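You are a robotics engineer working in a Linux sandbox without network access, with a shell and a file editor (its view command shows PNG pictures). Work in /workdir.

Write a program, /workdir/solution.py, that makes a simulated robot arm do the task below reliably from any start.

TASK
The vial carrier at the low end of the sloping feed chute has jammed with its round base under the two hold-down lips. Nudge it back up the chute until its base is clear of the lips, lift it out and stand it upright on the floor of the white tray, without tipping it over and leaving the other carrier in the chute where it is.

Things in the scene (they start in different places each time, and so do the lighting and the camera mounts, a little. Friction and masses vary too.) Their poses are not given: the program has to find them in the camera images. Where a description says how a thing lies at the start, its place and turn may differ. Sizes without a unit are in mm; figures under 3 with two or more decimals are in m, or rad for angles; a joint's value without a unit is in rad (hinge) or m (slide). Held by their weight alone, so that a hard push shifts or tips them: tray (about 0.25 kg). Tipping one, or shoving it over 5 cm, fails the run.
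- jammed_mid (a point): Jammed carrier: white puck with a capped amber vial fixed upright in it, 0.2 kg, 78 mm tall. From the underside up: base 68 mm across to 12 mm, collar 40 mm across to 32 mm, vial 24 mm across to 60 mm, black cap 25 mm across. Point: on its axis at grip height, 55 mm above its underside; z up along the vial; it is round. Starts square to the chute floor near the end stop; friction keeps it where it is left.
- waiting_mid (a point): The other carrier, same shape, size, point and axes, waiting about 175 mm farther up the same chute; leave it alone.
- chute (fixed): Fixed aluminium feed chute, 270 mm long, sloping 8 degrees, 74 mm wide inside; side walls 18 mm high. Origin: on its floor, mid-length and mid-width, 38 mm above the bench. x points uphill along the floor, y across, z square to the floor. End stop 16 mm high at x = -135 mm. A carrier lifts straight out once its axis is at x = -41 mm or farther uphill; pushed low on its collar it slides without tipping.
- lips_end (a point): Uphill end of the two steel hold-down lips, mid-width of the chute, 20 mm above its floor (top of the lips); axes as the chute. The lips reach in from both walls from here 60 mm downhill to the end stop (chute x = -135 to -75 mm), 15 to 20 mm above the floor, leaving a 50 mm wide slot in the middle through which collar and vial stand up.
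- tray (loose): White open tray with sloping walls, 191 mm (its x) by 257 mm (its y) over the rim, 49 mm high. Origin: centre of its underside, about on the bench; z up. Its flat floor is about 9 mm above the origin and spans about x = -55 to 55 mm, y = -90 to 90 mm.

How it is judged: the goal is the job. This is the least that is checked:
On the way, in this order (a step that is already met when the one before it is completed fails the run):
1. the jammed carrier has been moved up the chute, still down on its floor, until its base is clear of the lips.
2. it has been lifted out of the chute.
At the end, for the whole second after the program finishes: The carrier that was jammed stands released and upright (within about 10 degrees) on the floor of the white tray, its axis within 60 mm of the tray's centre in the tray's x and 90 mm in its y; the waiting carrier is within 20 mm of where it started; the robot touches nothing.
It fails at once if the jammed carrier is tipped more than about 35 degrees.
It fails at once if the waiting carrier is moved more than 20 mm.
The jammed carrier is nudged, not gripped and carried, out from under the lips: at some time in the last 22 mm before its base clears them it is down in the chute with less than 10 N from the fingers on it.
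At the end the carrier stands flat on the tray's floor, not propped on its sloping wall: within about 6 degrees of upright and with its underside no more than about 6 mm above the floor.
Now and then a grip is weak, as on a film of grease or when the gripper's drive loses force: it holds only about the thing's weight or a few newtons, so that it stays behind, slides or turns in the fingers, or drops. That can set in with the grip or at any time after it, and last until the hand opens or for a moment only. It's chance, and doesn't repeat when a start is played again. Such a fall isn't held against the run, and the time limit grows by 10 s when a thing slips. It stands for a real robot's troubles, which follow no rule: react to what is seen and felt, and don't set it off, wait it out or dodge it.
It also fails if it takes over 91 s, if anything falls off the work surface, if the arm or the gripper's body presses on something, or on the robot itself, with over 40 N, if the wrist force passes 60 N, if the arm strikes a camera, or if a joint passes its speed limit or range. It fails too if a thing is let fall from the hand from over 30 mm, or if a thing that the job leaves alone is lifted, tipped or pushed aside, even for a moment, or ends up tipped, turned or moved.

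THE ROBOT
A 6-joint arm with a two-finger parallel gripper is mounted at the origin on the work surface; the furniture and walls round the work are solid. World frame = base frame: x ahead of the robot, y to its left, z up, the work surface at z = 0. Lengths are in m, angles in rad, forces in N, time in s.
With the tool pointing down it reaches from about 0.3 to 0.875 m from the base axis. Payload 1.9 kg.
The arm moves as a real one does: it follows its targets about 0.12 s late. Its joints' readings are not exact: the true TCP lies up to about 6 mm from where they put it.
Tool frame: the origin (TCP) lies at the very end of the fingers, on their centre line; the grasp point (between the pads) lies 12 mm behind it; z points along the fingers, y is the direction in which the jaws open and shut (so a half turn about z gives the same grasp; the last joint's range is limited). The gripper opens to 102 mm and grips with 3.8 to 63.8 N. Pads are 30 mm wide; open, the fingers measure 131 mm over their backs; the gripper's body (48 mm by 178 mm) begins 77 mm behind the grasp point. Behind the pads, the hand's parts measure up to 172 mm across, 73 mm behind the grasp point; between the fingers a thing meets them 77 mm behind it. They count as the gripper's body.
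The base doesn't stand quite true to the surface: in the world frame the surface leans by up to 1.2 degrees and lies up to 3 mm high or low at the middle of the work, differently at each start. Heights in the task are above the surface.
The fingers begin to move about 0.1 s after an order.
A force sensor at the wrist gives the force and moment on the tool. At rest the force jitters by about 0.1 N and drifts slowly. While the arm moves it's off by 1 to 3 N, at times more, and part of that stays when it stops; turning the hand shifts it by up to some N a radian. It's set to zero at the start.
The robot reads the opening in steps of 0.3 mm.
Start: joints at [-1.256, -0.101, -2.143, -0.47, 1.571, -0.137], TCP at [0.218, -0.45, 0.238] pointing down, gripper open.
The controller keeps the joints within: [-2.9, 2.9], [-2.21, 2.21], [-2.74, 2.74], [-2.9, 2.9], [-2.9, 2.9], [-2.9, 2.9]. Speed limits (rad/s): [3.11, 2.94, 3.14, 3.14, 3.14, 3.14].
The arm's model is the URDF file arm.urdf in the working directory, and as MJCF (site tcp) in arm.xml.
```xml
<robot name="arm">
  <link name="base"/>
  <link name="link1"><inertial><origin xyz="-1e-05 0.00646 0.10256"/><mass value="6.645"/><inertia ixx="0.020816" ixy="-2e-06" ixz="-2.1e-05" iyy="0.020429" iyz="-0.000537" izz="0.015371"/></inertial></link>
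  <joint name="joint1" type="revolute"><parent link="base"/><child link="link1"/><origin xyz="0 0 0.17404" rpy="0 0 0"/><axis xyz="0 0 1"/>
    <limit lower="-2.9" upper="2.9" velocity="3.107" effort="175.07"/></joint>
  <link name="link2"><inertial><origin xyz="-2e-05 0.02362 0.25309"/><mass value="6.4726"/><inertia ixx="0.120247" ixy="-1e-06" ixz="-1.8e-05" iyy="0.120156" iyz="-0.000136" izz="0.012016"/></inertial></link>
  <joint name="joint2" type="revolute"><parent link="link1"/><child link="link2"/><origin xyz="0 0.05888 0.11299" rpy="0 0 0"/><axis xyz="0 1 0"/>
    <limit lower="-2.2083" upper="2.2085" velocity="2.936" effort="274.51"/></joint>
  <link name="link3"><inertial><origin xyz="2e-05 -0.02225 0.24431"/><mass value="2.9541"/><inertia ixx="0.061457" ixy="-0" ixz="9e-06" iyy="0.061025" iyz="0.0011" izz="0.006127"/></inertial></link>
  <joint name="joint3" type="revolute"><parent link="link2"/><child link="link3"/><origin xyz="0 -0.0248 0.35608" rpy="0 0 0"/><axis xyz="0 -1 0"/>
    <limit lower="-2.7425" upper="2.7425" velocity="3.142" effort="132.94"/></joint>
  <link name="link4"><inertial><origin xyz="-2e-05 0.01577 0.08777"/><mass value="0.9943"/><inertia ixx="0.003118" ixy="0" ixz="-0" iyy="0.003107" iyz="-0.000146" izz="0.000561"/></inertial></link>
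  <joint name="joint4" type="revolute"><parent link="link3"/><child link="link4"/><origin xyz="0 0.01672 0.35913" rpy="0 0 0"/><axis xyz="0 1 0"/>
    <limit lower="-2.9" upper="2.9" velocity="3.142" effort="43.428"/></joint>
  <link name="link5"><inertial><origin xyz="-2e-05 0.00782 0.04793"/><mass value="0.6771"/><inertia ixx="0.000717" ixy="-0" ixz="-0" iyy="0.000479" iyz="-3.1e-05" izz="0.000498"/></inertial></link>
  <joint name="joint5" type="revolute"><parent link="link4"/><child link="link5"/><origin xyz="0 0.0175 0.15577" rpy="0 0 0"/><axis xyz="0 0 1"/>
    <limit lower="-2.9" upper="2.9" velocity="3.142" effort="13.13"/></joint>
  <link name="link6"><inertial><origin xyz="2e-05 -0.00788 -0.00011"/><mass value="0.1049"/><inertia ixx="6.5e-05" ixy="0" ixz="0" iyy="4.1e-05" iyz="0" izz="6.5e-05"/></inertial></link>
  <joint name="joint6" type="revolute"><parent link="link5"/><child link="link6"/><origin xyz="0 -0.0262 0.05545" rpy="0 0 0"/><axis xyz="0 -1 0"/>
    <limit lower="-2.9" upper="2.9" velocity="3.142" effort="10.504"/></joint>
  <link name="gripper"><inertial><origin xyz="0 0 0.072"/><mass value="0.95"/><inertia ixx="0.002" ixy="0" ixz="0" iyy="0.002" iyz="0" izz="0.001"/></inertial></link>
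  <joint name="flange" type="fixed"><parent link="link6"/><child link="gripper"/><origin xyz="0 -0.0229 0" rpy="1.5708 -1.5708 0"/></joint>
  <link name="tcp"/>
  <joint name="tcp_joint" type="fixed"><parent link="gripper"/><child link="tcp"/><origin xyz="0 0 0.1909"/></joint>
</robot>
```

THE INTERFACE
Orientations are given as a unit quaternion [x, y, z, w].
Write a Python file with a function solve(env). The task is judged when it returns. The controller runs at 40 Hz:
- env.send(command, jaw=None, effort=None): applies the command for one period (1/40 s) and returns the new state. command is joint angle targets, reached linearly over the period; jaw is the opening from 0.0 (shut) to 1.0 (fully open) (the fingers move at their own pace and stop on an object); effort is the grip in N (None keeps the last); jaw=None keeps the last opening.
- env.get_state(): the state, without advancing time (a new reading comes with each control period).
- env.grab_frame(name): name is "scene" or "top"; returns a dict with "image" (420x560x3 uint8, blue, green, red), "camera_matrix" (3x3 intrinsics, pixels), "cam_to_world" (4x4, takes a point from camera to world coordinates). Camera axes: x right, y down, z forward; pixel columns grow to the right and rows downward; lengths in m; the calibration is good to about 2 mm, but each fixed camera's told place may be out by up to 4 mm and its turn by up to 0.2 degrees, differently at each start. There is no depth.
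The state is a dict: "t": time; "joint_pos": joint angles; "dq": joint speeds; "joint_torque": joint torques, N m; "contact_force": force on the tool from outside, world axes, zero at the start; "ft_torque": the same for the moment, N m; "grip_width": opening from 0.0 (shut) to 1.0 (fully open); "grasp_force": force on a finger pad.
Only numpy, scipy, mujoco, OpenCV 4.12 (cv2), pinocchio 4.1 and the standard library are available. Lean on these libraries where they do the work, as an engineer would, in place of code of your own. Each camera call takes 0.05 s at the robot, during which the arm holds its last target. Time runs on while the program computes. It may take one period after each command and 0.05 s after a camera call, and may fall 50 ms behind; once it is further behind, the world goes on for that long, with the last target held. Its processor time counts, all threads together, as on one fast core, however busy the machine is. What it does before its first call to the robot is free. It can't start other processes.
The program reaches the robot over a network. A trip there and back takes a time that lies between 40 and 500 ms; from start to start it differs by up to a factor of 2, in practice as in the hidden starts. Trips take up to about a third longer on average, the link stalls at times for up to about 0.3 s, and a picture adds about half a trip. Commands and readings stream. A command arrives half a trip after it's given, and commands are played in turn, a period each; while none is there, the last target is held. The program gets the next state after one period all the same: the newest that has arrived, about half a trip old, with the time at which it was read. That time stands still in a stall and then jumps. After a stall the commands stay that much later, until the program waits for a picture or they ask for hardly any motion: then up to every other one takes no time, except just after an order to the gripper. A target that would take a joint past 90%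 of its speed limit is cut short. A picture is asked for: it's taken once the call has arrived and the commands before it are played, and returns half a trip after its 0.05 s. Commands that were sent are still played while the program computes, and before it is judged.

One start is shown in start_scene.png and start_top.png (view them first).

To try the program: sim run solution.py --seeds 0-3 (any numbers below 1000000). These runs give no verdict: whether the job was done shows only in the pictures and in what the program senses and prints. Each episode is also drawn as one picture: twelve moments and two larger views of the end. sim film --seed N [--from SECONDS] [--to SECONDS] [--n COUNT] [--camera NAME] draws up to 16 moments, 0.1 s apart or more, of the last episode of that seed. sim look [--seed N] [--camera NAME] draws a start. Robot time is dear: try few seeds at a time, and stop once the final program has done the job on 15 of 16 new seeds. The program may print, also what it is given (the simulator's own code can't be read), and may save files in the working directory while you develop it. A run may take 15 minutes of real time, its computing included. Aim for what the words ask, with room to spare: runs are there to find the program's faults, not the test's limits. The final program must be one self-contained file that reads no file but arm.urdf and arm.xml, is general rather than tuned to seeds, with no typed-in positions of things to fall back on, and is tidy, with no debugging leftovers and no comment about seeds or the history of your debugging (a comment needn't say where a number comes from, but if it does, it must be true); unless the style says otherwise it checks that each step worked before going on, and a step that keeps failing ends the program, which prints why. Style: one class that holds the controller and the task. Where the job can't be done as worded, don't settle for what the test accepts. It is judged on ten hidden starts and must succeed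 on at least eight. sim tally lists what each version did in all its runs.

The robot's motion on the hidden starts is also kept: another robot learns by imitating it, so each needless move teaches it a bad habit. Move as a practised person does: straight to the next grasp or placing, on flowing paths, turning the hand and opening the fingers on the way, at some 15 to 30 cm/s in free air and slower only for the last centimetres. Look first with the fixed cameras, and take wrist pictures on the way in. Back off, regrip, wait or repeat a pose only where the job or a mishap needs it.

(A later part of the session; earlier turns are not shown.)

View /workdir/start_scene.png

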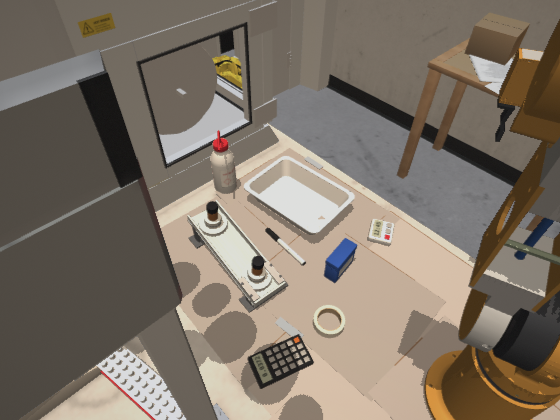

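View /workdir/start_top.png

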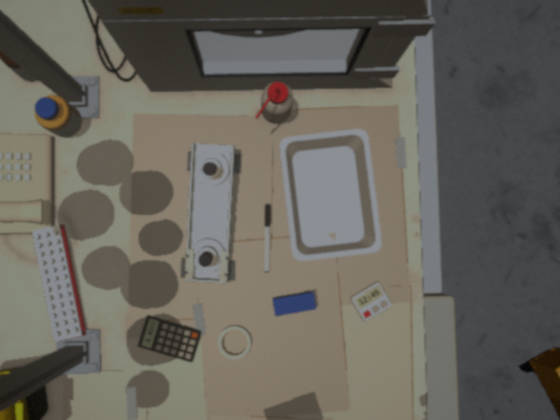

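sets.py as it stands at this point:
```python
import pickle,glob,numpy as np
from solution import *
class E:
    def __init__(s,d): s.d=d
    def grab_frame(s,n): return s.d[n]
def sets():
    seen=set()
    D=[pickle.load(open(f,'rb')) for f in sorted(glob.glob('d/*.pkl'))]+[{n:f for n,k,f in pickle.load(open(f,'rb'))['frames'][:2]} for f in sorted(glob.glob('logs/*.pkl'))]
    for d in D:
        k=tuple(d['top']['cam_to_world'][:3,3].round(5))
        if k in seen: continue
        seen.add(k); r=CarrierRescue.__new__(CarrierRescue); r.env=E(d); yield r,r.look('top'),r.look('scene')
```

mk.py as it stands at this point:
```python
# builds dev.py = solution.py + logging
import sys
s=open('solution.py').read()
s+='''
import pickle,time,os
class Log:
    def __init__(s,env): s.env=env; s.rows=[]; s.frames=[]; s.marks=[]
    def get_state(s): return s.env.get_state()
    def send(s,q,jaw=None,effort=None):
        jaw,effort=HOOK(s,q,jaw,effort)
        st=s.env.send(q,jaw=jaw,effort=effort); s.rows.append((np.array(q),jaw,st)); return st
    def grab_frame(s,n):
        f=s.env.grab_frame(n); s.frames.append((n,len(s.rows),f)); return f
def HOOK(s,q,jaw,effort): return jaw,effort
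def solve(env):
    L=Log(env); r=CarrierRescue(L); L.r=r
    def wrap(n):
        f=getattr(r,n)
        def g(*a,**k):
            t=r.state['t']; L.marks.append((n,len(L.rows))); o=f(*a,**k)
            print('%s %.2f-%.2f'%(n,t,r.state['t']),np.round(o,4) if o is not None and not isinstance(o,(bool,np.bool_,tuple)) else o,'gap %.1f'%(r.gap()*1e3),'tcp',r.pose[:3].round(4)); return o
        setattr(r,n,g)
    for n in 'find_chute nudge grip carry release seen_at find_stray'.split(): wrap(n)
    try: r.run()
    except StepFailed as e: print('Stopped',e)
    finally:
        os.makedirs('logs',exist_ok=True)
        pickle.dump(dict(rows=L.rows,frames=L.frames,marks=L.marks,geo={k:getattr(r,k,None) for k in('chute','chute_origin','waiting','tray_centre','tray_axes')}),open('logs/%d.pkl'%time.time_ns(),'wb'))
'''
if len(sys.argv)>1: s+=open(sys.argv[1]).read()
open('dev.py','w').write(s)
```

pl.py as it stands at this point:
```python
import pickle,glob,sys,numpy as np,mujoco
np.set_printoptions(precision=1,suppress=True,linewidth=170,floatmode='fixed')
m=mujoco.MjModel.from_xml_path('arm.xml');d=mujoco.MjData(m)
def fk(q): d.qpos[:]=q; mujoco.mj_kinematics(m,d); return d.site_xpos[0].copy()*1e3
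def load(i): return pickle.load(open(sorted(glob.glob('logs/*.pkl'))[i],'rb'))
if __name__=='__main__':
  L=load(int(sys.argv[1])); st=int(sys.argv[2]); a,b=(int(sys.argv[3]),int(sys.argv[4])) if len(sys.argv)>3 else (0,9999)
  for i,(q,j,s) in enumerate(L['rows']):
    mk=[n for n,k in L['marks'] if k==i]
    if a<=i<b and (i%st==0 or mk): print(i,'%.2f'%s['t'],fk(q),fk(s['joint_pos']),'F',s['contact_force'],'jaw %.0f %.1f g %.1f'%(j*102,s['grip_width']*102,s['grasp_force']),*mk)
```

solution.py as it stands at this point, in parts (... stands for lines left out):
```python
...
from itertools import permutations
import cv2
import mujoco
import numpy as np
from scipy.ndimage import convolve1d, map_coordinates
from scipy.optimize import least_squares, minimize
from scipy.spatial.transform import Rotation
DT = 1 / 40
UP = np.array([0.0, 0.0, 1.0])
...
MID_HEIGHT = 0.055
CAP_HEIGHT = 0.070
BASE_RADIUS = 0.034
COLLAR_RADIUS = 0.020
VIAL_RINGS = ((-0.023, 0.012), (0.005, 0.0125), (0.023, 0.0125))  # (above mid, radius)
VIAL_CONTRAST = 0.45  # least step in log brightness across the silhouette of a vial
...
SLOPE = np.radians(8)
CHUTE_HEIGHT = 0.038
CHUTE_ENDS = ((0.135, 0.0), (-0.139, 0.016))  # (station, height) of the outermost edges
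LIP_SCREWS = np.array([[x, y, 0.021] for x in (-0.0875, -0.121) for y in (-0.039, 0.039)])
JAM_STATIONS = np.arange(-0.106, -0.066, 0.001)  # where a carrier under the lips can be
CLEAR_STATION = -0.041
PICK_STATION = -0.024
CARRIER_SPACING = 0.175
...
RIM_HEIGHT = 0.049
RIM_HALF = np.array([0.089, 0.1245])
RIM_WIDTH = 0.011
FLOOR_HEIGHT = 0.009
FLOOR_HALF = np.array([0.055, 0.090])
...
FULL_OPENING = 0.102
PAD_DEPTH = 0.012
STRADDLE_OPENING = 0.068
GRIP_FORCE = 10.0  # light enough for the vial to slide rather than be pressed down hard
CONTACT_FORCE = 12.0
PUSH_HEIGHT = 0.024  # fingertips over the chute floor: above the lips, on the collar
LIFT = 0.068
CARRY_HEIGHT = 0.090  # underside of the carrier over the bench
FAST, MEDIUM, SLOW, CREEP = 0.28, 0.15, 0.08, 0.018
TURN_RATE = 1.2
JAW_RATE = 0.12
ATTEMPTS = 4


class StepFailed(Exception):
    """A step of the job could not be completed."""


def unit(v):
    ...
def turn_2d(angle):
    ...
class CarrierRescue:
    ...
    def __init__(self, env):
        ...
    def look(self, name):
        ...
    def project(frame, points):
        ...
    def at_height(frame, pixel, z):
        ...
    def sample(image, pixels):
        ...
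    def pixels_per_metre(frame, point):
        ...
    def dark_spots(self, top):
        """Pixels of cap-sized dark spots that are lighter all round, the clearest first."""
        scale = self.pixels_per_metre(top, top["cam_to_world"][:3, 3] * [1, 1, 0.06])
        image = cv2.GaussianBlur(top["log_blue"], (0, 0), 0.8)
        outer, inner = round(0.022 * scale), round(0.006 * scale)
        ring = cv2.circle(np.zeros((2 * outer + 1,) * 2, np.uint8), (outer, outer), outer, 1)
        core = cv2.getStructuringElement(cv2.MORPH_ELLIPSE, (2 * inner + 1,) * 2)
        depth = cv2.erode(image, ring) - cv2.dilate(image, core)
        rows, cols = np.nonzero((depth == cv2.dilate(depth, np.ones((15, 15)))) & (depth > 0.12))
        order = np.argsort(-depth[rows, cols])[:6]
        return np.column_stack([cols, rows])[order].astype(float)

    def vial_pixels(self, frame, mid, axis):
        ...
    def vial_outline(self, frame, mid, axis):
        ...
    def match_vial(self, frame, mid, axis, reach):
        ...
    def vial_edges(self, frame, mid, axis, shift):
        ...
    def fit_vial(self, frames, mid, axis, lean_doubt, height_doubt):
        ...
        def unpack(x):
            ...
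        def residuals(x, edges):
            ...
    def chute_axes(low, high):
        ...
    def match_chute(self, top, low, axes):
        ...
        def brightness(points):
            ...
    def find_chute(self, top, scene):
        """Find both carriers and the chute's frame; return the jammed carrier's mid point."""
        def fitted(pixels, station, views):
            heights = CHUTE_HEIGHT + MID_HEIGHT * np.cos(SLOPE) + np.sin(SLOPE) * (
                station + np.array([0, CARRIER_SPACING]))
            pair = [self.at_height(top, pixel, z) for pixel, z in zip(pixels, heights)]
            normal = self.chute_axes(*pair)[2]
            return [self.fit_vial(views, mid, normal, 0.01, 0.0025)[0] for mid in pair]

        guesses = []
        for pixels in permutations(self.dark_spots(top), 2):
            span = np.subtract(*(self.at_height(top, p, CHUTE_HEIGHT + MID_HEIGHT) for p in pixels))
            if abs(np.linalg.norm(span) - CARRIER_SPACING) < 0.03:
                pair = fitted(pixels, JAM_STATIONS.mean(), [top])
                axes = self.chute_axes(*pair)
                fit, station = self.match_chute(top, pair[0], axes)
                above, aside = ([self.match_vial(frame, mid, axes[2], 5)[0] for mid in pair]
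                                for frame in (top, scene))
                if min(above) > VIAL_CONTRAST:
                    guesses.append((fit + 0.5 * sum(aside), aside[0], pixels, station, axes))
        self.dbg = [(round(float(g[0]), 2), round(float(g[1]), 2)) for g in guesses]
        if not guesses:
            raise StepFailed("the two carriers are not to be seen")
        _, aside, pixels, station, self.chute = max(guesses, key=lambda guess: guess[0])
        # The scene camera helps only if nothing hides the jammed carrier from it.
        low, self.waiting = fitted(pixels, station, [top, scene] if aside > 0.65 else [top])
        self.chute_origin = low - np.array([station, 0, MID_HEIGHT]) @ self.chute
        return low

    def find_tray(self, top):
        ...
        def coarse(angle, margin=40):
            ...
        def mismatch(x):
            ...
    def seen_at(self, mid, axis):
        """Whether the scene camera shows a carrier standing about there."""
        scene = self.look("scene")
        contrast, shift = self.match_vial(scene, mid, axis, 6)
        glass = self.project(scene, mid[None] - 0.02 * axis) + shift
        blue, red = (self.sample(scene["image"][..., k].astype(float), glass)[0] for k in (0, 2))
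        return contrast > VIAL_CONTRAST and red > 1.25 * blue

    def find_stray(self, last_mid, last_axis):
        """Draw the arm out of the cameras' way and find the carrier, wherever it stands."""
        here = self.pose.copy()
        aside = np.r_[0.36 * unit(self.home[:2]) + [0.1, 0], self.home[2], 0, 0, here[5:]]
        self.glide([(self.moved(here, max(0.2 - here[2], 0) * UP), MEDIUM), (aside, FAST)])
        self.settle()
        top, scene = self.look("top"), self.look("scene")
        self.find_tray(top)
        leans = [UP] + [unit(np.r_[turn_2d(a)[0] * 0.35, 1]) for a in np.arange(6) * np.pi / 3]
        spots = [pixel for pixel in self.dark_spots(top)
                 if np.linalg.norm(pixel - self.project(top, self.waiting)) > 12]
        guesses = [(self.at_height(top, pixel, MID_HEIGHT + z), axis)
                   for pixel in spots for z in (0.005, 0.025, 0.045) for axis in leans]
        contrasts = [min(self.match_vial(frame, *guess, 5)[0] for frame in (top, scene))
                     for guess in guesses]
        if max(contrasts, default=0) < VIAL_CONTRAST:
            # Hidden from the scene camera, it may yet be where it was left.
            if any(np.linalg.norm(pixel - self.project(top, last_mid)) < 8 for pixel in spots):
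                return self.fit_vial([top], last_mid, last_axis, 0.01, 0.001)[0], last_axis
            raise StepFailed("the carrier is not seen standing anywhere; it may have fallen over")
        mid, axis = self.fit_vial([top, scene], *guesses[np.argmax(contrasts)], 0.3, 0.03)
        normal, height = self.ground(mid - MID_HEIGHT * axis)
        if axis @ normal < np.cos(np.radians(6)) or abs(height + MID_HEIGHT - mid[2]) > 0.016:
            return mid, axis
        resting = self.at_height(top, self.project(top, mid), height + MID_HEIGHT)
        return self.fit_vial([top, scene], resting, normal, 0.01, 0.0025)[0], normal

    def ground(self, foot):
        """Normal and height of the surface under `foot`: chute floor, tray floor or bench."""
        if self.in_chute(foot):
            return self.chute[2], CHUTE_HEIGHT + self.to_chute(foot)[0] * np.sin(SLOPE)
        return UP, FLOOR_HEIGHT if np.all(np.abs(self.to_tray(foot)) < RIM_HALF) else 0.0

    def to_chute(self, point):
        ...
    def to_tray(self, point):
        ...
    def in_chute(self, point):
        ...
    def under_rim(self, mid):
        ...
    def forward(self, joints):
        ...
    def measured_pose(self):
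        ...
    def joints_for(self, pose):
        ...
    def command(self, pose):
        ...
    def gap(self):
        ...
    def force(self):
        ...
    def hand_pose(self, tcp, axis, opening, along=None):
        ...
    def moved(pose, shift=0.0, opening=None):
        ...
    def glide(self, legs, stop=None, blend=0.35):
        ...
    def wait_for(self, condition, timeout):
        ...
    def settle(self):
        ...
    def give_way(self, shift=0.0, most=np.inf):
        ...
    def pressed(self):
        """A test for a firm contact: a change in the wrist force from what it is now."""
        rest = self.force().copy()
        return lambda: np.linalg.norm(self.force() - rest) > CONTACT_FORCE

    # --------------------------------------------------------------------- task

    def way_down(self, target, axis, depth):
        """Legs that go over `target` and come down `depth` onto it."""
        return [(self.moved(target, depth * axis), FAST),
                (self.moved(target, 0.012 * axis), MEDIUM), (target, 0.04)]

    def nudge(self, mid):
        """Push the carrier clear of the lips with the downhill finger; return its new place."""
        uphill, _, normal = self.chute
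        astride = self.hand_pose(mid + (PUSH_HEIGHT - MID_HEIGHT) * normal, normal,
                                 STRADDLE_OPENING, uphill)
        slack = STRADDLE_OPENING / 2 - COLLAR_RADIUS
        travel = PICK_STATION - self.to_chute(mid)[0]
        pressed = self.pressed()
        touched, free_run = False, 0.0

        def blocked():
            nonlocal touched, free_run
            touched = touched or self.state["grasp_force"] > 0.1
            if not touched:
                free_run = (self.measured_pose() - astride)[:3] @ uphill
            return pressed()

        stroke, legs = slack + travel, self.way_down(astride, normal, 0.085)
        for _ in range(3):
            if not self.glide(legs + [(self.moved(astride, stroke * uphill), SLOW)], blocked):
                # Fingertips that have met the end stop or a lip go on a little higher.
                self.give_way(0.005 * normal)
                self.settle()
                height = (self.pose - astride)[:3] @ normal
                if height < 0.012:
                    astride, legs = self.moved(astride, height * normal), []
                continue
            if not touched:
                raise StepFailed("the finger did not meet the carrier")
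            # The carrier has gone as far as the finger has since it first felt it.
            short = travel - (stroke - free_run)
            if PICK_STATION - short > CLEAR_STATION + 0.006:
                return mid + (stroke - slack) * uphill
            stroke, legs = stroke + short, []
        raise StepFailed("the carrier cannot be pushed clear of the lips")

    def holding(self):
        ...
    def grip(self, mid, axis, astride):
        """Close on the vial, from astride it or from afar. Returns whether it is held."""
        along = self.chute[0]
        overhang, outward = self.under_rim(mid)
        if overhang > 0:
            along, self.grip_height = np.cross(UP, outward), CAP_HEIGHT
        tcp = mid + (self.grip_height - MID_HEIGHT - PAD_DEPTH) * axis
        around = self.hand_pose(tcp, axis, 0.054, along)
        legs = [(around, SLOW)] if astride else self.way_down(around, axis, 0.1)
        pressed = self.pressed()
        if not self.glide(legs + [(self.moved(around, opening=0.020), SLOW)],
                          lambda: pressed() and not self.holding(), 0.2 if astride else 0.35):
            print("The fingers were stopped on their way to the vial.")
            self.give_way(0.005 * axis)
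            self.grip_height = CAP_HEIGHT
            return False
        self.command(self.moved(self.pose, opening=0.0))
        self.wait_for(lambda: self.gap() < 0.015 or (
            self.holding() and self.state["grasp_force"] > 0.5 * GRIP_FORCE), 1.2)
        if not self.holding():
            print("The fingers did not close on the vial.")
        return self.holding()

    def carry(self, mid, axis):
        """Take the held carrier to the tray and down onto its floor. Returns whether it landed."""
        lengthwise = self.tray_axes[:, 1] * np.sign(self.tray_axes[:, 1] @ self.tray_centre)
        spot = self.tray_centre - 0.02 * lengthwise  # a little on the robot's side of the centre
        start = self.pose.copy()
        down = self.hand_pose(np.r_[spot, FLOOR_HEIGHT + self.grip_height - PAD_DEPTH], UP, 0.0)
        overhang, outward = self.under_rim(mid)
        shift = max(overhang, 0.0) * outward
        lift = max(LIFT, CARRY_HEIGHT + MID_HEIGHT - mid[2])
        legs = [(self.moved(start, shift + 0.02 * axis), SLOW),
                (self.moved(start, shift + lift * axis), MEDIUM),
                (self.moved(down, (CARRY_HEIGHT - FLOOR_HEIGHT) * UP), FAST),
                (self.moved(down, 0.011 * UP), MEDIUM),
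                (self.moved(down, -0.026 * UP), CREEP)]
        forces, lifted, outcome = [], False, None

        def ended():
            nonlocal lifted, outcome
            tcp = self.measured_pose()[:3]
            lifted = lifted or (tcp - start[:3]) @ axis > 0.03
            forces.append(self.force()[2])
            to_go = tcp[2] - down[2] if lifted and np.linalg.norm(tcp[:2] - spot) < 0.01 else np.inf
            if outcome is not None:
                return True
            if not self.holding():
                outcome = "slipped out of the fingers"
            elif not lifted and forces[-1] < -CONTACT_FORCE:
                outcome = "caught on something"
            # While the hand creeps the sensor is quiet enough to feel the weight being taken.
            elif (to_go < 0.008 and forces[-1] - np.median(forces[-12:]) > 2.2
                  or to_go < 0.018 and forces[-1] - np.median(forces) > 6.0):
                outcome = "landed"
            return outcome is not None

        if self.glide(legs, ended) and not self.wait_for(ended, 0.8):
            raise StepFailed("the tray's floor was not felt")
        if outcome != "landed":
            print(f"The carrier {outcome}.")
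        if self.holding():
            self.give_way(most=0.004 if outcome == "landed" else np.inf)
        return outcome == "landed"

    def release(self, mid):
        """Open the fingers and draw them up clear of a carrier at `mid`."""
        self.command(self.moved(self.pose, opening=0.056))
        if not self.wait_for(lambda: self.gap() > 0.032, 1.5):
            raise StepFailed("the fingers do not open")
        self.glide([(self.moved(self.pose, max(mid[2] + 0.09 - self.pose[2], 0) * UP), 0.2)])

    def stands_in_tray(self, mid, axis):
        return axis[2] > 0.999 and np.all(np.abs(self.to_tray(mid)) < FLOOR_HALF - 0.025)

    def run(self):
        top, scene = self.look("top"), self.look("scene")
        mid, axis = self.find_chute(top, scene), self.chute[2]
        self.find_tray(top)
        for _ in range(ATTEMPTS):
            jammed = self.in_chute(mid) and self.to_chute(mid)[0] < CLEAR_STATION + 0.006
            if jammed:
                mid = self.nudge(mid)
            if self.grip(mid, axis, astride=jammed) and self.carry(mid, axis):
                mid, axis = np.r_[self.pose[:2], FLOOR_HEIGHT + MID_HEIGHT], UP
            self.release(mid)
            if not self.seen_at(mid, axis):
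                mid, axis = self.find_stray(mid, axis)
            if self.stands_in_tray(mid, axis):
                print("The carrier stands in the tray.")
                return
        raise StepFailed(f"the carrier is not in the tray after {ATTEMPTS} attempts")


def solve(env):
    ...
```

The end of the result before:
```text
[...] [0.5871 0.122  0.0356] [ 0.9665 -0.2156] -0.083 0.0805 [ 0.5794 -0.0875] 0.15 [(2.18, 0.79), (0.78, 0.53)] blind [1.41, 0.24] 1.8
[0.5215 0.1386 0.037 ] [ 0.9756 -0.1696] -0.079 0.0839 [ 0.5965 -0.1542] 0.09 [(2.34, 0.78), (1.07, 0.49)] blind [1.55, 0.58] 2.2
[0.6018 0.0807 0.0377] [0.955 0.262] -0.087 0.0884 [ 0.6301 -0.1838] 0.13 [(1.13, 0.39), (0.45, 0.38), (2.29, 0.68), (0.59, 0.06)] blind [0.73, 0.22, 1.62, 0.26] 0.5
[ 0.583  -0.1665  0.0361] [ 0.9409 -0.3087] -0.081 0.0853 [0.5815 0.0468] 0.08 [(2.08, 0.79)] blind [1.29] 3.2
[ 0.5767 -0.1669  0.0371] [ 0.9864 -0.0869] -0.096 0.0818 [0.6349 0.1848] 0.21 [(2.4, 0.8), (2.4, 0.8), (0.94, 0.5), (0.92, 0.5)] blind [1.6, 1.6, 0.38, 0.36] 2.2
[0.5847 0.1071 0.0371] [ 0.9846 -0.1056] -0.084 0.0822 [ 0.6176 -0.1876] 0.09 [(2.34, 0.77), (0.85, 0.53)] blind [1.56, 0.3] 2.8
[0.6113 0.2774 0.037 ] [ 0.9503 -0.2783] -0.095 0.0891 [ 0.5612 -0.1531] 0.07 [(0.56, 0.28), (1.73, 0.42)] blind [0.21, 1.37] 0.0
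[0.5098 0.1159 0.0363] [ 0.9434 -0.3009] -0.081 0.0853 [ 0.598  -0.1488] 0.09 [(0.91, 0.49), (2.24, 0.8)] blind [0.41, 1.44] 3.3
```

```bash
cd /workdir; sed -i '/self.dbg/d' solution.py; python3 - <<'E'
from sets import *
for r,top,sc in sets():
    low=r.find_chute(top,sc); o=[]
    scale = r.pixels_per_metre(top, top["cam_to_world"][:3, 3] * [1, 1, 0.06]); image = cv2.GaussianBlur(top["log_blue"], (0, 0), 0.8)
    for R in(.022,.026):
        outer, inner = round(R * scale), round(0.006 * scale)
        ring = cv2.circle(np.zeros((2 * outer + 1,) * 2, np.uint8), (outer, outer), outer, 1)
        D=cv2.erode(image, ring) - cv2.dilate(image, cv2.getStructuringElement(cv2.MORPH_ELLIPSE, (2 * inner + 1,) * 2))
        for p in(low,r.waiting):
            c=r.project(top,p).round().astype(int); o.append(D[c[1]-4:c[1]+5,c[0]-4:c[0]+5].max())
    print(np.round(o,2),[round(r.match_vial(top,p,r.chute[2],5)[0].item(),2) for p in (low,r.waiting)])
E
python3 mk.py; sim run dev.py --seeds 18-18;  python3 mk.py hook0.4.py; sim run dev.py --seeds 15-15
```

```text
[1.21 1.23 1.26 1.29] [0.8, 0.8]
[0.99 1.03 0.97 1.07] [0.79, 0.8]
[0.58 0.65 0.78 0.91] [0.77, 0.79]
[0.92 0.82 1.09 0.84] [0.79, 0.8]
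[0.91 0.9  0.84 0.97] [0.8, 0.8]
[1.16 0.87 1.08 0.85] [0.8, 0.8]
[1.21 1.02 1.16 1.22] [0.8, 0.79]
[0.85 0.74 0.86 0.8 ] [0.76, 0.78]
[1.1  1.03 1.09 1.07] [0.8, 0.78]
[1.11 1.03 1.04 1.18] [0.78, 0.8]
[1.08 0.96 1.12 1.09] [0.79, 0.8]
[0.96 0.78 0.96 0.86] [0.8, 0.79]
[1.3  1.15 1.29 1.17] [0.8, 0.8]
[0.91 0.81 0.85 0.84] [0.76, 0.75]
[0.97 1.1  1.   1.11] [0.76, 0.75]
[0.51 0.51 0.57 0.55] [0.67, 0.67]
[0.58 0.5  0.71 0.54] [0.71, 0.73]
[1.09 0.91 1.14 1.02] [0.8, 0.8]
[0.73 1.05 0.78 0.99] [0.8, 0.8]
[0.92 0.95 0.85 1.  ] [0.76, 0.8]
seed 18: ran (14.04 s, 0.14 s of it while the program computed)
  peaks (forces smoothed over 0.04 s; joint_speed as a share of its limit): {'wrist_N': 28.11, 'joint_speed': 0.33}
  printed:
    find_chute 0.00-0.00 [0.5137 0.306  0.0782] gap 102.1 tcp [ 0.2182 -0.4493  0.2377]
    nudge 0.00-5.67 [0.5812 0.2863 0.0881] gap 67.9 tcp [0.5986 0.2812 0.0594]
    grip 5.67-6.77 True gap 24.0 tcp [0.5828 0.2858 0.0762]
    carry 6.77-10.91 True gap 23.7 tcp [ 0.5414 -0.1546  0.0436]
    release 10.91-12.31 None gap 56.1 tcp [ 0.5414 -0.1546  0.154 ]
    seen_at 12.31-12.31 True gap 56.1 tcp [ 0.5414 -0.1546  0.154 ]
    The carrier stands in the tray.
seed 18 drawn, picture: /workdir/pics/film_32_18.png
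1 run
seed 15: ran (14.89 s, 0.14 s of it while the program computed)
  peaks (forces smoothed over 0.04 s; joint_speed as a share of its limit): {'wrist_N': 21.48, 'joint_speed': 0.35}
  printed:
    find_chute 0.00-0.00 [ 0.4996 -0.1391  0.0793] gap 102.1 tcp [ 0.2182 -0.4496  0.2381]
    nudge 0.00-4.08 [ 0.5532 -0.1567  0.0872] gap 67.9 tcp [ 0.5705 -0.1624  0.0585]
    grip 4.08-4.99 True gap 24.3 tcp [ 0.5548 -0.1572  0.0753]
    The carrier slipped out of the fingers.
    carry 4.99-5.78 False gap 12.4 tcp [ 0.547  -0.1422  0.1401]
    release 5.78-6.57 None gap 56.1 tcp [ 0.547  -0.1422  0.1772]
    seen_at 6.57-6.57 True gap 56.1 tcp [ 0.547  -0.1422  0.1772]
    grip 6.57-8.76 True gap 24.3 tcp [ 0.5548 -0.1572  0.0753]
    carry 8.76-11.75 True gap 24.3 tcp [0.5618 0.0468 0.0487]
    release 11.75-13.16 None gap 56.1 tcp [0.5618 0.0468 0.154 ]
    seen_at 13.16-13.16 True gap 56.1 tcp [0.5618 0.0468 0.154 ]
    The carrier stands in the tray.
seed 15 drawn, picture: /workdir/pics/film_33_15.png
1 run
```

```bash
cd /workdir; cat hook0.4.py; python3 pl.py -1 1 168 216; sim film --seed 15 --from 4.9 --to 6.0 --n 12
```

View /workdir/pics/film_32_18.png

```text
def HOOK(s,q,jaw,effort):
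    r=s.r; names=[n for n,k in s.marks]
    if names.count('carry')==1 and names[-1]=='carry':
        if not hasattr(s,'p0'): s.p0=r.pose[:2].copy(); s.n=0
        if np.linalg.norm(r.pose[:2]-s.p0)>0.4*np.linalg.norm(r.tray_centre-s.p0) and s.n<7:
            s.n+=1; return 0.29,effort
    return jaw,effort
168 4.72 [ 554.8 -157.2   75.3] [ 556.5 -157.3   77.0] F [ 1.3 -1.1  0.9] jaw 24 52.0 g 0.0
169 4.75 [ 554.8 -157.2   75.3] [ 556.3 -157.3   77.5] F [ 1.5 -0.9  0.7] jaw 22 49.7 g 0.0
170 4.78 [ 554.8 -157.2   75.3] [ 556.1 -157.3   77.6] F [ 1.2 -1.2  0.7] jaw 21 47.1 g 0.0
171 4.79 [ 554.8 -157.2   75.3] [ 556.0 -157.3   77.5] F [ 1.5 -1.2  0.4] jaw 20 45.4 g 0.0
172 4.83 [ 554.8 -157.2   75.3] [ 555.7 -157.3   77.2] F [ 1.3 -1.1  0.3] jaw 20 41.6 g 0.0
173 4.85 [ 554.8 -157.2   75.3] [ 555.5 -157.3   76.8] F [ 1.9 -1.3 -0.1] jaw 20 38.7 g 0.0
174 4.88 [ 554.8 -157.2   75.3] [ 555.3 -157.3   76.5] F [ 1.9 -1.2  0.5] jaw 20 35.6 g 0.0
175 4.91 [ 554.8 -157.2   75.3] [ 555.1 -157.3   76.0] F [ 1.8 -1.3  0.2] jaw 0 31.8 g 0.0
176 4.93 [ 554.8 -157.2   75.3] [ 555.0 -157.2   75.7] F [ 1.7 -1.3  0.1] jaw 0 28.9 g 0.0
177 4.96 [ 554.8 -157.2   75.3] [ 554.9 -157.2   75.4] F [ 1.6 -1.4  0.3] jaw 0 26.3 g 0.0
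178 4.97 [ 554.8 -157.2   75.3] [ 554.8 -157.2   75.3] F [ 0.5 -1.2  0.5] jaw 0 24.9 g 1.0
179 4.99 [ 554.8 -157.2   75.3] [ 554.8 -157.2   75.2] F [ 1.0 -1.1  3.8] jaw 0 24.3 g 10.0
180 5.03 [ 554.8 -157.2   75.3] [ 554.8 -157.2   75.2] F [ 0.7 -1.0  5.1] jaw 0 24.3 g 10.0 carry
181 5.05 [ 554.8 -157.2   75.3] [ 554.8 -157.2   75.2] F [ 0.7 -1.2  5.0] jaw 0 24.3 g 10.0
182 5.08 [ 554.8 -157.2   75.4] [ 554.8 -157.2   75.2] F [ 0.9 -1.0  5.2] jaw 0 24.3 g 10.0
183 5.11 [ 554.7 -157.2   75.6] [ 554.8 -157.2   75.2] F [ 0.7 -0.9  5.2] jaw 0 24.3 g 10.0
184 5.12 [ 554.7 -157.2   75.9] [ 554.8 -157.2   75.2] F [ 0.7 -0.9  5.1] jaw 0 24.3 g 10.0
185 5.15 [ 554.6 -157.2   76.5] [ 554.8 -157.2   75.2] F [ 0.5 -0.8  5.1] jaw 0 24.3 g 10.0
186 5.18 [ 554.5 -157.1   77.4] [ 554.7 -157.2   75.1] F [ 1.5 -1.4 -0.1] jaw 0 24.6 g 5.8
187 5.19 [ 554.4 -157.1   78.5] [ 554.7 -157.2   75.1] F [ 1.6 -1.3  0.5] jaw 0 24.6 g 5.4
188 5.22 [ 554.2 -157.0   79.9] [ 554.7 -157.2   75.1] F [ 1.6 -1.5  0.7] jaw 0 24.6 g 4.7
189 5.25 [ 553.9 -156.9   81.5] [ 554.7 -157.2   75.1] F [ 1.6 -1.3  0.8] jaw 0 24.6 g 4.5
190 5.28 [ 553.7 -156.9   83.3] [ 554.7 -157.2   75.1] F [ 1.5 -1.5  0.9] jaw 0 24.6 g 4.5
191 5.30 [ 553.4 -156.8   85.3] [ 554.6 -157.2   75.0] F [ 1.9 -1.4  0.8] jaw 0 24.6 g 4.4
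192 5.32 [ 553.2 -156.7   87.3] [ 554.5 -157.1   75.0] F [ 1.6 -1.4  0.8] jaw 0 24.6 g 4.4
193 5.35 [ 552.9 -156.6   89.4] [ 554.2 -157.0   75.0] F [ 2.1 -1.6 -0.2] jaw 0 24.6 g 4.4
194 5.38 [ 552.6 -156.5   91.7] [ 553.8 -156.9   75.3] F [ 1.4 -1.7 -0.3] jaw 0 24.6 g 4.4
195 5.40 [ 552.3 -156.4   94.2] [ 553.5 -156.8   75.6] F [ 1.7 -1.5 -0.4] jaw 0 24.6 g 4.4
196 5.42 [ 551.9 -156.3   96.9] [ 553.2 -156.7   76.5] F [ 1.3 -1.5 -0.3] jaw 0 24.6 g 4.4
197 5.45 [ 551.5 -156.1   99.9] [ 553.0 -156.6   77.7] F [ 1.2 -1.2 -0.5] jaw 0 24.6 g 4.4
198 5.47 [ 551.1 -156.0  103.1] [ 552.9 -156.6   78.7] F [ 0.7 -1.2 -0.4] jaw 0 24.6 g 4.4
199 5.51 [ 550.6 -155.9  106.5] [ 552.6 -156.5   81.9] F [ 0.7 -1.1 -0.4] jaw 0 24.9 g 4.4
200 5.53 [ 550.1 -155.7  110.1] [ 552.5 -156.4   84.1] F [ 0.6 -1.2 -0.4] jaw 0 24.9 g 4.4
201 5.56 [ 549.6 -155.5  113.7] [ 552.4 -156.4   86.5] F [ 1.0 -0.9 -0.6] jaw 0 24.9 g 4.4
202 5.58 [ 549.1 -155.4  117.4] [ 552.3 -156.4   88.2] F [ 0.7 -0.5 -1.6] jaw 0 24.9 g 4.4
203 5.61 [ 548.6 -155.2  121.1] [ 552.0 -156.3   91.8] F [ 1.0 -1.6 -1.8] jaw 0 24.9 g 4.4
204 5.62 [ 548.2 -155.0  124.8] [ 551.9 -156.3   93.7] F [ 0.7 -1.0 -1.6] jaw 0 24.9 g 4.4
205 5.66 [ 547.7 -154.5  128.3] [ 551.5 -156.1   97.5] F [ 0.7 -1.0 -1.0] jaw 0 24.9 g 4.4
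206 5.67 [ 547.3 -153.6  131.6] [ 551.2 -156.0   99.5] F [ 0.8 -1.5 -1.2] jaw 0 24.9 g 4.4
207 5.70 [ 547.0 -152.1  134.5] [ 550.8 -155.9  102.6] F [ 1.0 -1.4 -0.4] jaw 0 24.6 g 4.4
208 5.72 [ 546.9 -149.7  136.9] [ 550.5 -155.8  104.8] F [ 0.5 -2.0 -0.1] jaw 0 24.6 g 4.4
209 5.75 [ 546.9 -146.5  138.8] [ 550.0 -155.6  109.5] F [ 0.8 -1.5  0.3] jaw 0 21.1 g 0.0
210 5.78 [ 547.0 -142.2  140.1] [ 549.6 -155.5  113.2] F [ 1.2 -1.5  0.3] jaw 0 12.4 g 0.0
211 5.81 [ 547.0 -142.2  140.1] [ 549.1 -155.3  118.3] F [ 0.9 -1.8  0.5] jaw 56 6.4 g 0.0 release
212 5.83 [ 547.0 -142.2  140.1] [ 548.9 -155.2  120.9] F [ 0.8 -2.2  0.2] jaw 56 4.3 g 0.0
213 5.84 [ 547.0 -142.2  140.1] [ 548.7 -155.1  123.5] F [ 0.5 -2.2 -0.6] jaw 56 3.2 g 0.0
214 5.88 [ 547.0 -142.2  140.1] [ 548.2 -154.7  128.5] F [ 1.4 -1.9 -0.0] jaw 56 1.4 g 0.0
215 5.90 [ 547.0 -142.2  140.1] [ 547.8 -153.9  131.9] F [ 1.1 -1.8  0.3] jaw 56 0.9 g 0.0
picture: /workdir/pics/part_1_15.png
```

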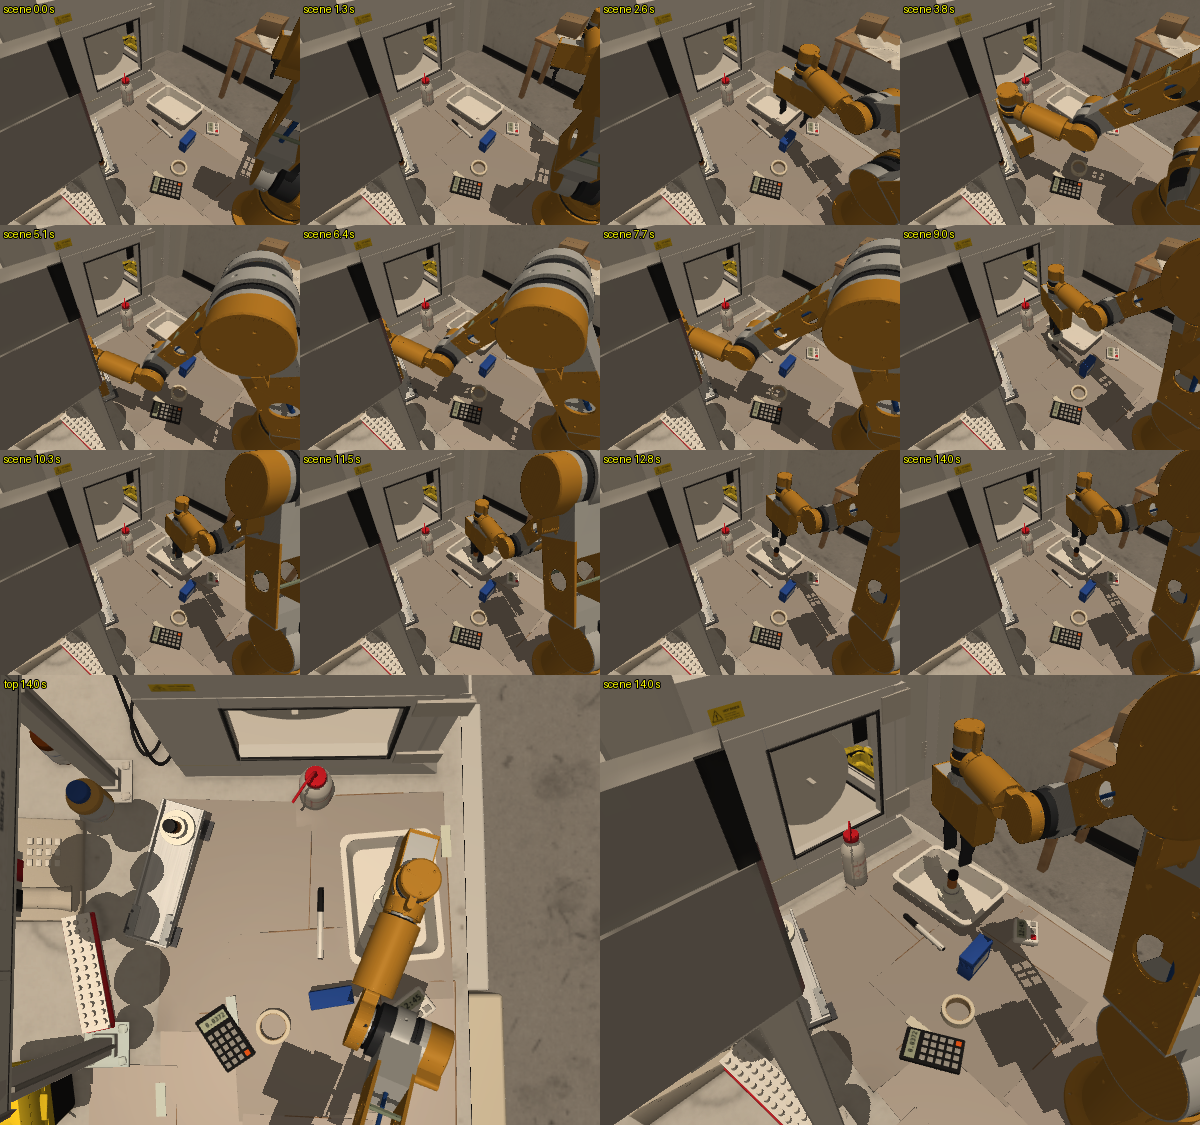

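```bash
cd /workdir; python3 - <<'E'
s=open('solution.py').read()
def rep(a,b):
    global s
    assert s.count(a)==1,a
    s=s.replace(a,b)
rep("round(0.022 * scale)","round(0.025 * scale)")
rep("aside > 0.65","aside > 0.6")
a=s.index("        forces, lifted, outcome"); b=s.index("    def release")
s=s[:a]+'''        forces, risen, outcome = [], 0.0, None

        def ended():
            nonlocal risen, outcome
            tcp = self.measured_pose()[:3]
            risen = max(risen, (tcp - start[:3]) @ axis)
            forces.append(self.force()[2])
            over_tray = risen > 0.03 and np.linalg.norm(tcp[:2] - spot) < 0.01
            to_go = tcp[2] - down[2] if over_tray else np.inf
            if not self.holding():
                outcome = SLIPPED
            elif risen < 0.015 and self.state["grasp_force"] < 0.7 * GRIP_FORCE:
                outcome = WEAK
            elif risen < 0.03 and forces[-1] < -CONTACT_FORCE:
                outcome = CAUGHT
            # While the hand creeps the sensor is quiet enough to feel the weight being taken.
            elif (to_go < 0.008 and forces[-1] - np.median(forces[-12:]) > 2.2
                  or to_go < 0.018 and forces[-1] - np.median(forces) > 6.0):
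                outcome = LANDED
            return outcome is not None

        if self.glide(legs, ended) and not self.wait_for(ended, 0.8):
            raise StepFailed("the tray's floor was not felt")
        if outcome == LANDED:
            self.give_way(most=0.004)
        else:
            print(f"The carrier {outcome}.")
            if outcome != SLIPPED:
                self.glide([(start, SLOW)], blend=0.2)
        return outcome

'''+s[b:]
rep("down onto its floor. Returns whether it landed.\"\"\"","down onto its floor; return how that ended.\n\n        A carrier that catches, or whose grip fades as it lifts off, is put back where it stood.\n        \"\"\"")
rep("ATTEMPTS = 4\n",'''ATTEMPTS = 5

# How a carry can end.
LANDED = "is down in the tray"
SLIPPED = "slipped out of the fingers"
WEAK = "is held too weakly"
CAUGHT = "caught on something"
''')
a=s.index("        for _ in range(ATTEMPTS)"); b=s.index("            self.release(mid)")
s=s[:a]+'''        outcome = None
        for _ in range(ATTEMPTS):
            jammed = self.in_chute(mid) and self.to_chute(mid)[0] < CLEAR_STATION + 0.006
            if jammed:
                mid = self.nudge(mid)
            held = self.grip(mid, axis, astride=jammed or outcome == WEAK)
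            outcome = self.carry(mid, axis) if held else None
            if outcome == WEAK:
                continue
            if outcome == LANDED:
                mid, axis = np.r_[self.pose[:2], FLOOR_HEIGHT + MID_HEIGHT], UP
'''+s[b:]
rep('''            self.holding() and self.state["grasp_force"] > 0.5 * GRIP_FORCE), 1.2)''','''            self.holding() and self.state["grasp_force"] > 0.8 * GRIP_FORCE), 1.0)''')
open('solution.py','w').write(s)
t=open('mk.py').read().replace("(bool,np.bool_,tuple)","(bool,np.bool_,tuple,str)"); open('mk.py','w').write(t)
E
cat > hookB.py <<'E'
def HOOK(s,q,jaw,effort):
    r=s.r; names=[n for n,k in s.marks]
    if names[-1]=='carry':
        if not hasattr(s,'p0'): s.p0=r.pose[:2].copy(); s.n=0
        if np.linalg.norm(r.pose[:2]-s.p0)>0.4*np.linalg.norm(r.tray_centre-s.p0) and s.n<7:
            s.n+=1; return 0.29,effort
    return jaw,effort
E
python3 mk.py hookB.py; sim run dev.py --seeds 15-15
```

```text
seed 15: stopped at 13.39 s: the force at the wrist passed 60 N (13.39 s, 0.29 s of it while the program computed)
  peaks (forces smoothed over 0.04 s; joint_speed as a share of its limit): {'wrist_N': 61.25, 'joint_speed': 0.35}
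  printed:
    find_chute 0.00-0.00 [ 0.4996 -0.1391  0.0793] gap 102.1 tcp [ 0.2182 -0.4496  0.2381]
    nudge 0.00-4.10 [ 0.5532 -0.1567  0.0872] gap 67.9 tcp [ 0.5705 -0.1624  0.0585]
    grip 4.10-5.03 True gap 24.3 tcp [ 0.5548 -0.1572  0.0753]
    The carrier slipped out of the fingers.
    carry 5.03-6.52 slipped out of the fingers gap 15.3 tcp [0.5613 0.0434 0.1262]
    release 6.52-7.52 None gap 56.1 tcp [0.5613 0.0434 0.1772]
    seen_at 7.52-7.52 False gap 56.1 tcp [0.5613 0.0434 0.1772]
    find_stray 7.52-10.54 (array([ 0.56424883, -0.10881554,  0.04263303]), array([-0.09425321, -0.30191286,  0.94866483])) gap 56.1 tcp [ 0.2572 -0.3239  0.2381]
    The fingers were stopped on their way to the vial.
seed 15 drawn, picture: /workdir/pics/film_34_15.png
1 run
```

```bash
cd /workdir; python3 - <<'E'
from pl import *
import cv2
from solution import CarrierRescue as C
L=load(-1); o=[]
for k in(3,4):
    f=L['frames'][k][2]; c=C.project(f,np.array([.564,-.109,.05])).astype(int)
    o.append(cv2.resize(f['image'][c[1]-60:c[1]+60,c[0]-60:c[0]+60],None,fx=6,fy=6,interpolation=cv2.INTER_CUBIC))
cv2.imwrite('z.png',np.hstack(o))
for r in L['rows'][-16:]: print(fk(r[0]),fk(r[2]['joint_pos']),r[2]['contact_force'])
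E
```

View /workdir/z.png

```text
[ 560.9 -119.5   76.1] [ 557.3 -129.6  107.9] [ 2.3 -1.6 -0.1]
[ 561.3 -118.3   72.5] [ 558.4 -128.1  103.6] [ 1.6 -1.5  0.5]
[ 561.6 -117.2   69.0] [ 559.0 -127.1  100.4] [ 1.5 -1.4  1.0]
[ 562.0 -116.1   65.4] [ 559.5 -126.1   97.1] [ 1.7 -1.6  1.2]
[ 562.3 -114.9   61.9] [ 559.8 -125.4   94.8] [ 1.2 -1.4  1.1]
[ 562.7 -113.8   58.4] [ 560.3 -124.0   90.3] [ 1.3 -2.0  1.1]
[ 563.0 -112.7   55.0] [ 560.7 -122.9   86.8] [ 0.6 -1.8  0.7]
[ 563.3 -111.7   51.8] [ 560.9 -122.2   84.5] [ 0.1 -1.6  0.9]
[ 563.6 -110.8   48.9] [ 561.4 -120.8   79.8] [ 1.6 -1.2  1.2]
[ 563.9 -110.0   46.3] [ 561.7 -119.7   76.2] [ 1.3 -1.7  1.3]
[ 564.1 -109.3   44.1] [ 562.0 -118.9   73.8] [ 1.1 -0.9  1.6]
[ 564.3 -108.7   42.2] [ 562.4 -117.4   69.1] [ 1.6 -1.8  1.4]
[ 564.4 -108.2   40.7] [ 562.8 -116.3   65.5] [ 1.6 -1.7  0.9]
[ 564.6 -107.8   39.4] [ 563.1 -115.2   61.9] [ 1.6 -1.5  0.9]
[ 564.7 -107.4   38.3] [ 563.3 -114.1   58.4] [ 1.9 -1.8  1.1]
[ 564.8 -107.1   37.3] [ 564.7 -113.8   56.4] [-27.7 -12.6  61.6]
```

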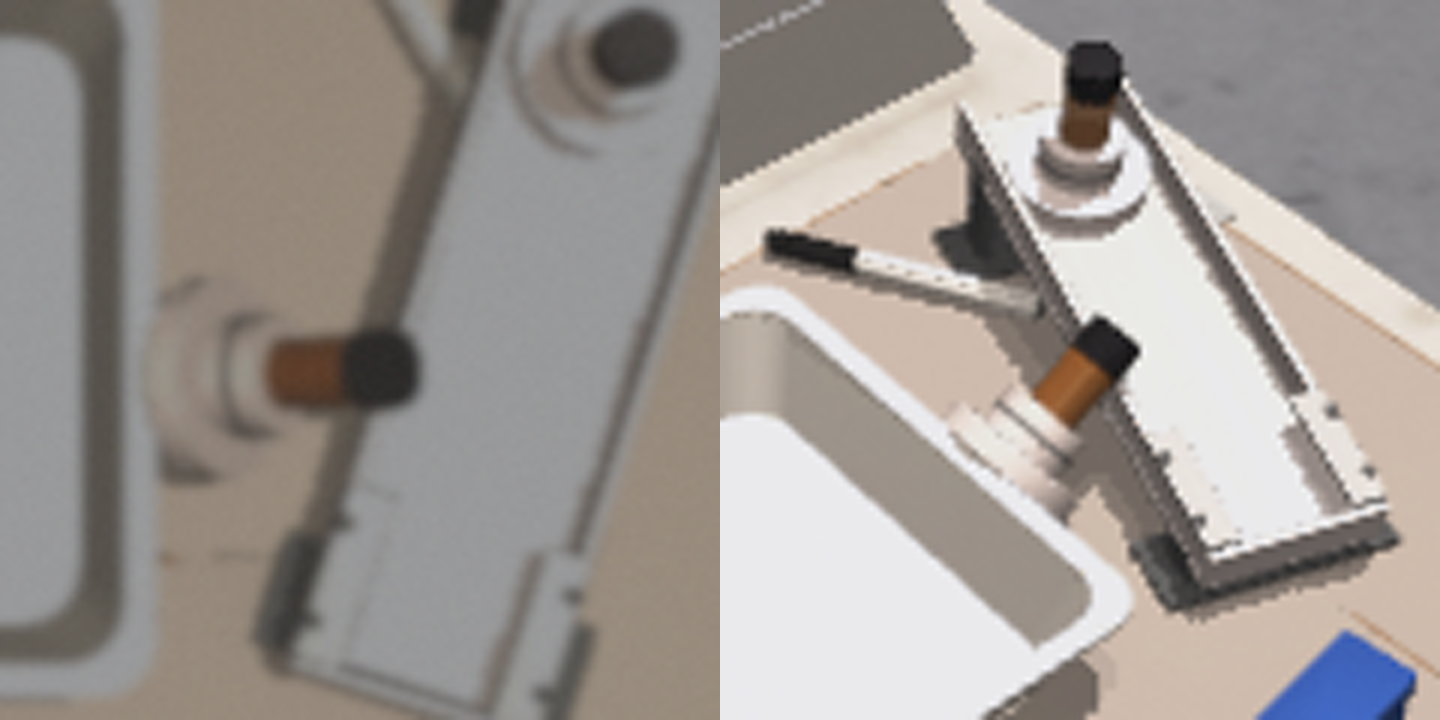

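```bash
cd /workdir; python3 - <<'E'
s=open('solution.py').read()
def rep(a,b):
    global s
    assert s.count(a)==1,a
    s=s.replace(a,b)
a=s.index("    def find_stray"); b=s.index("    def ground")
s=s[:a]+'''    def find_stray(self, top, scene, last_mid, last_axis):
        """Find the carrier's mid point and axis after a mishap, wherever it stands."""
        leans = [UP] + [unit(np.r_[turn_2d(a)[0] * 0.35, 1]) for a in np.arange(6) * np.pi / 3]
        spots = [pixel for pixel in self.dark_spots(top)
                 if np.linalg.norm(pixel - self.project(top, self.waiting)) > 12]
        guesses = [(self.at_height(top, pixel, MID_HEIGHT + z), axis)
                   for pixel in spots for z in (0.005, 0.025, 0.045) for axis in leans]
        contrasts = [min(self.match_vial(frame, *guess, 5)[0] for frame in (top, scene))
                     for guess in guesses]
        if max(contrasts, default=0) > VIAL_CONTRAST:
            views = [top, scene]
            mid, axis = self.fit_vial(views, *guesses[np.argmax(contrasts)], 0.3, 0.03)
        else:  # Hidden from the scene camera, it may yet be where it was left.
            views = [top]
            mid, axis = self.fit_vial(views, last_mid, last_axis, 0.01, 0.001)
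        # A standing carrier shows from above about as clearly as the waiting one does.
        clarity = self.match_vial(top, mid, axis, 5)[0]
        expected = self.match_vial(top, self.waiting, self.chute[2], 5)[0]
        normal, height = self.ground(mid - MID_HEIGHT * axis)
        raised = mid[2] - height - MID_HEIGHT
        print('stray',clarity,expected,raised,axis)
        if clarity < 0.85 * expected or raised < -0.018 or axis[2] < np.cos(np.radians(30)):
            raise StepFailed("the carrier is not seen standing anywhere; it may have fallen over")
        if axis @ normal < np.cos(np.radians(6)) or raised > 0.016:
            return mid, axis
        resting = self.at_height(top, self.project(top, mid), height + MID_HEIGHT)
        return self.fit_vial(views, resting, normal, 0.01, 0.0025)[0], normal

'''+s[b:]
rep('''    def stands_in_tray''','''    def look_again(self, mid, axis):
        """Draw the arm out of the cameras' way and find the tray and the carrier anew."""
        here = self.pose.copy()
        aside = np.r_[0.36 * unit(self.home[:2]) + [0.1, 0], self.home[2], 0, 0, here[5:]]
        self.glide([(self.moved(here, max(0.2 - here[2], 0) * UP), MEDIUM), (aside, FAST)])
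        self.settle()
        top, scene = self.look("top"), self.look("scene")
        self.find_tray(top)
        return self.find_stray(top, scene, mid, axis)

    def stands_in_tray''')
rep("mid, axis = self.find_stray(mid, axis)","mid, axis = self.look_again(mid, axis)")
rep('''    def way_down(self, target, axis, depth):
        """Legs that go over `target` and come down `depth` onto it."""
        return [(self.moved(target, depth * axis), FAST),
                (self.moved(target, 0.012 * axis), MEDIUM), (target, 0.04)]''','''    def way_down(self, target, axis, depth, wary):
        """Legs that go over `target` and come down `depth` onto it, the last `wary` slowly."""
        return [(self.moved(target, depth * axis), FAST),
                (self.moved(target, wary * axis), MEDIUM), (target, 0.035)]''')
rep("self.way_down(astride, normal, 0.085)","self.way_down(astride, normal, 0.085, 0.012)")
rep("self.way_down(around, axis, 0.1)","self.way_down(around, axis, 0.1, 0.035)")
open('solution.py','w').write(s)
E
cat > ts.py <<'E'
from sets import *
for f in sorted(glob.glob('logs/*.pkl')):
    L=pickle.load(open(f,'rb')); F=L['frames']
    if len(F)<5 or F[3][0]!='top': continue
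    r=CarrierRescue.__new__(CarrierRescue); r.__dict__.update(L['geo']); r.env=E({n:x for n,k,x in F[3:5]})
    top,sc=r.look('top'),r.look('scene'); last=r.chute_origin+np.array([-.024,0,.055])@r.chute
    try: print('  ->',r.find_stray(top,sc,last,r.chute[2]))
    except StepFailed as e: print('  ->',e)
print('start frames, scene blanked')
for k,(r,top,sc) in enumerate(sets()):
    low=r.find_chute(top,sc); r.find_tray(top)
    if k%2: sc['log_blue']*=0
    m,a=r.find_stray(top,sc,low+[.004,.002,0],r.chute[2]); print('   ',((m-low)*1e3).round(1),a@r.chute[2])
E
python3 ts.py
```

```text
stray 0.78740174 0.75133044 0.006058968735183551 [-0.0612287   0.01999367  0.99792349]
  -> (array([ 0.63588791, -0.04975931,  0.05514127]), array([0., 0., 1.]))
stray 0.6143769 0.6749085 -0.009224398309263825 [-0.01735233 -0.01495804  0.99973754]
  -> (array([ 0.52834452, -0.05506248,  0.05358528]), array([0., 0., 1.]))
stray 0.0067447294 0.72693646 -0.0013064276409886291 [-0.13141337  0.01592903  0.99119967]
  -> the carrier is not seen standing anywhere; it may have fallen over
stray 0.005970677 0.797982 -0.0031111085445820613 [-0.14444896  0.00807813  0.98947928]
  -> the carrier is not seen standing anywhere; it may have fallen over
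stray 0.0016499228 0.7984692 -0.002038710539914064 [-0.13616375  0.03505423  0.99006598]
  -> the carrier is not seen standing anywhere; it may have fallen over
stray 0.5546661 0.6762226 -0.012366970125927579 [-0.09425321 -0.30191286  0.94866483]
  -> the carrier is not seen standing anywhere; it may have fallen over
start frames, scene blanked
stray 0.79999995 0.79508156 -0.0077877900155347915 [-0.09055629  0.02406559  0.99560053]
    [-0.1  0.   0.2] 1.0
stray 0.7981567 0.79999995 -0.002565737592087426 [-0.11541626  0.05799232  0.9916229 ]
    [-0.2  0.2  1.2] 1.0
stray 0.776382 0.7921553 -0.0011616605460802731 [-0.09420125  0.05115284  0.99423816]
    [-0.1  0.   0.2] 1.0
stray 0.7907585 0.7980604 -0.0014006072606309664 [-0.11043681 -0.04104445  0.99303528]
    [-0.4  1.6  0.1] 1.0
stray 0.79994094 0.7967783 -0.011380018912082304 [-0.10390706 -0.02049531  0.99437582]
    [-0.   0.   0.1] 1.0
stray 0.79999995 0.7968705 -0.004213371188172561 [-0.11959235  0.05596249  0.99124461]
    [ 3.1 -0.7  3. ] 1.0
stray 0.79999995 0.7937299 -0.0008753466324947085 [-0.08850606  0.04741969  0.99494626]
    [-0.   0.   0.1] 1.0
stray 0.7763251 0.7804344 -0.0018137687598491492 [-0.12579943  0.00282663  0.99205167]
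    [-2.1 -0.7  0.5] 1.0
stray 0.79999995 0.7799544 -0.00012882341360368615 [-0.10040518 -0.02365268  0.99466545]
    [-0.1  0.1  0.2] 1.0
stray 0.79999995 0.7977595 -0.0022738595380055043 [-0.12654358  0.00806829  0.99192824]
    [ 1.9 -0.8  0.9] 1.0
stray 0.79999995 0.79984695 0.0014552645075462597 [-0.1039386   0.03386559  0.99400699]
    [-0.   0.   0.1] 1.0
stray 0.79999995 0.7897498 -0.0037306751769299318 [-0.12291448 -0.03413531  0.99183003]
    [3.  0.1 2.6] 1.0
stray 0.79999995 0.795285 -0.014695700581397138 [-0.10883     0.00642394  0.99403962]
    [ 0.  -0.   0.2] 1.0
stray 0.7904443 0.7494999 -0.0018855818461543106 [-0.12333138  0.01069358  0.99230792]
    [ 2.3 -0.2  0.6] 1.0
stray 0.7639496 0.75514805 -0.00591765044450087 [-0.12439469 -0.02486176  0.99192129]
    [-0.1  0.1  0.5] 1.0
stray 0.6780389 0.6747469 -0.002760757323261538 [-0.12233279  0.04161659  0.99161623]
    [2.6 0.9 2.2] 1.0
stray 0.74084127 0.7273448 -0.0033488964695358517 [-0.11718696  0.0339617   0.992529  ]
    [-0.1  0.1  0.3] 1.0
stray 0.79999995 0.7986166 -0.0013119371550894335 [-0.12687527  0.00634552  0.99189838]
    [-1.1 -2.6  0.4] 1.0
stray 0.79999995 0.79999995 -0.0016914502789773314 [-0.130052    0.02544674  0.99118058]
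    [0.  0.  0.5] 1.0
stray 0.790207 0.79682076 -0.0025998655702055493 [-0.12367703  0.02540072  0.99199738]
    [2.9 1.3 1.6] 1.0
```

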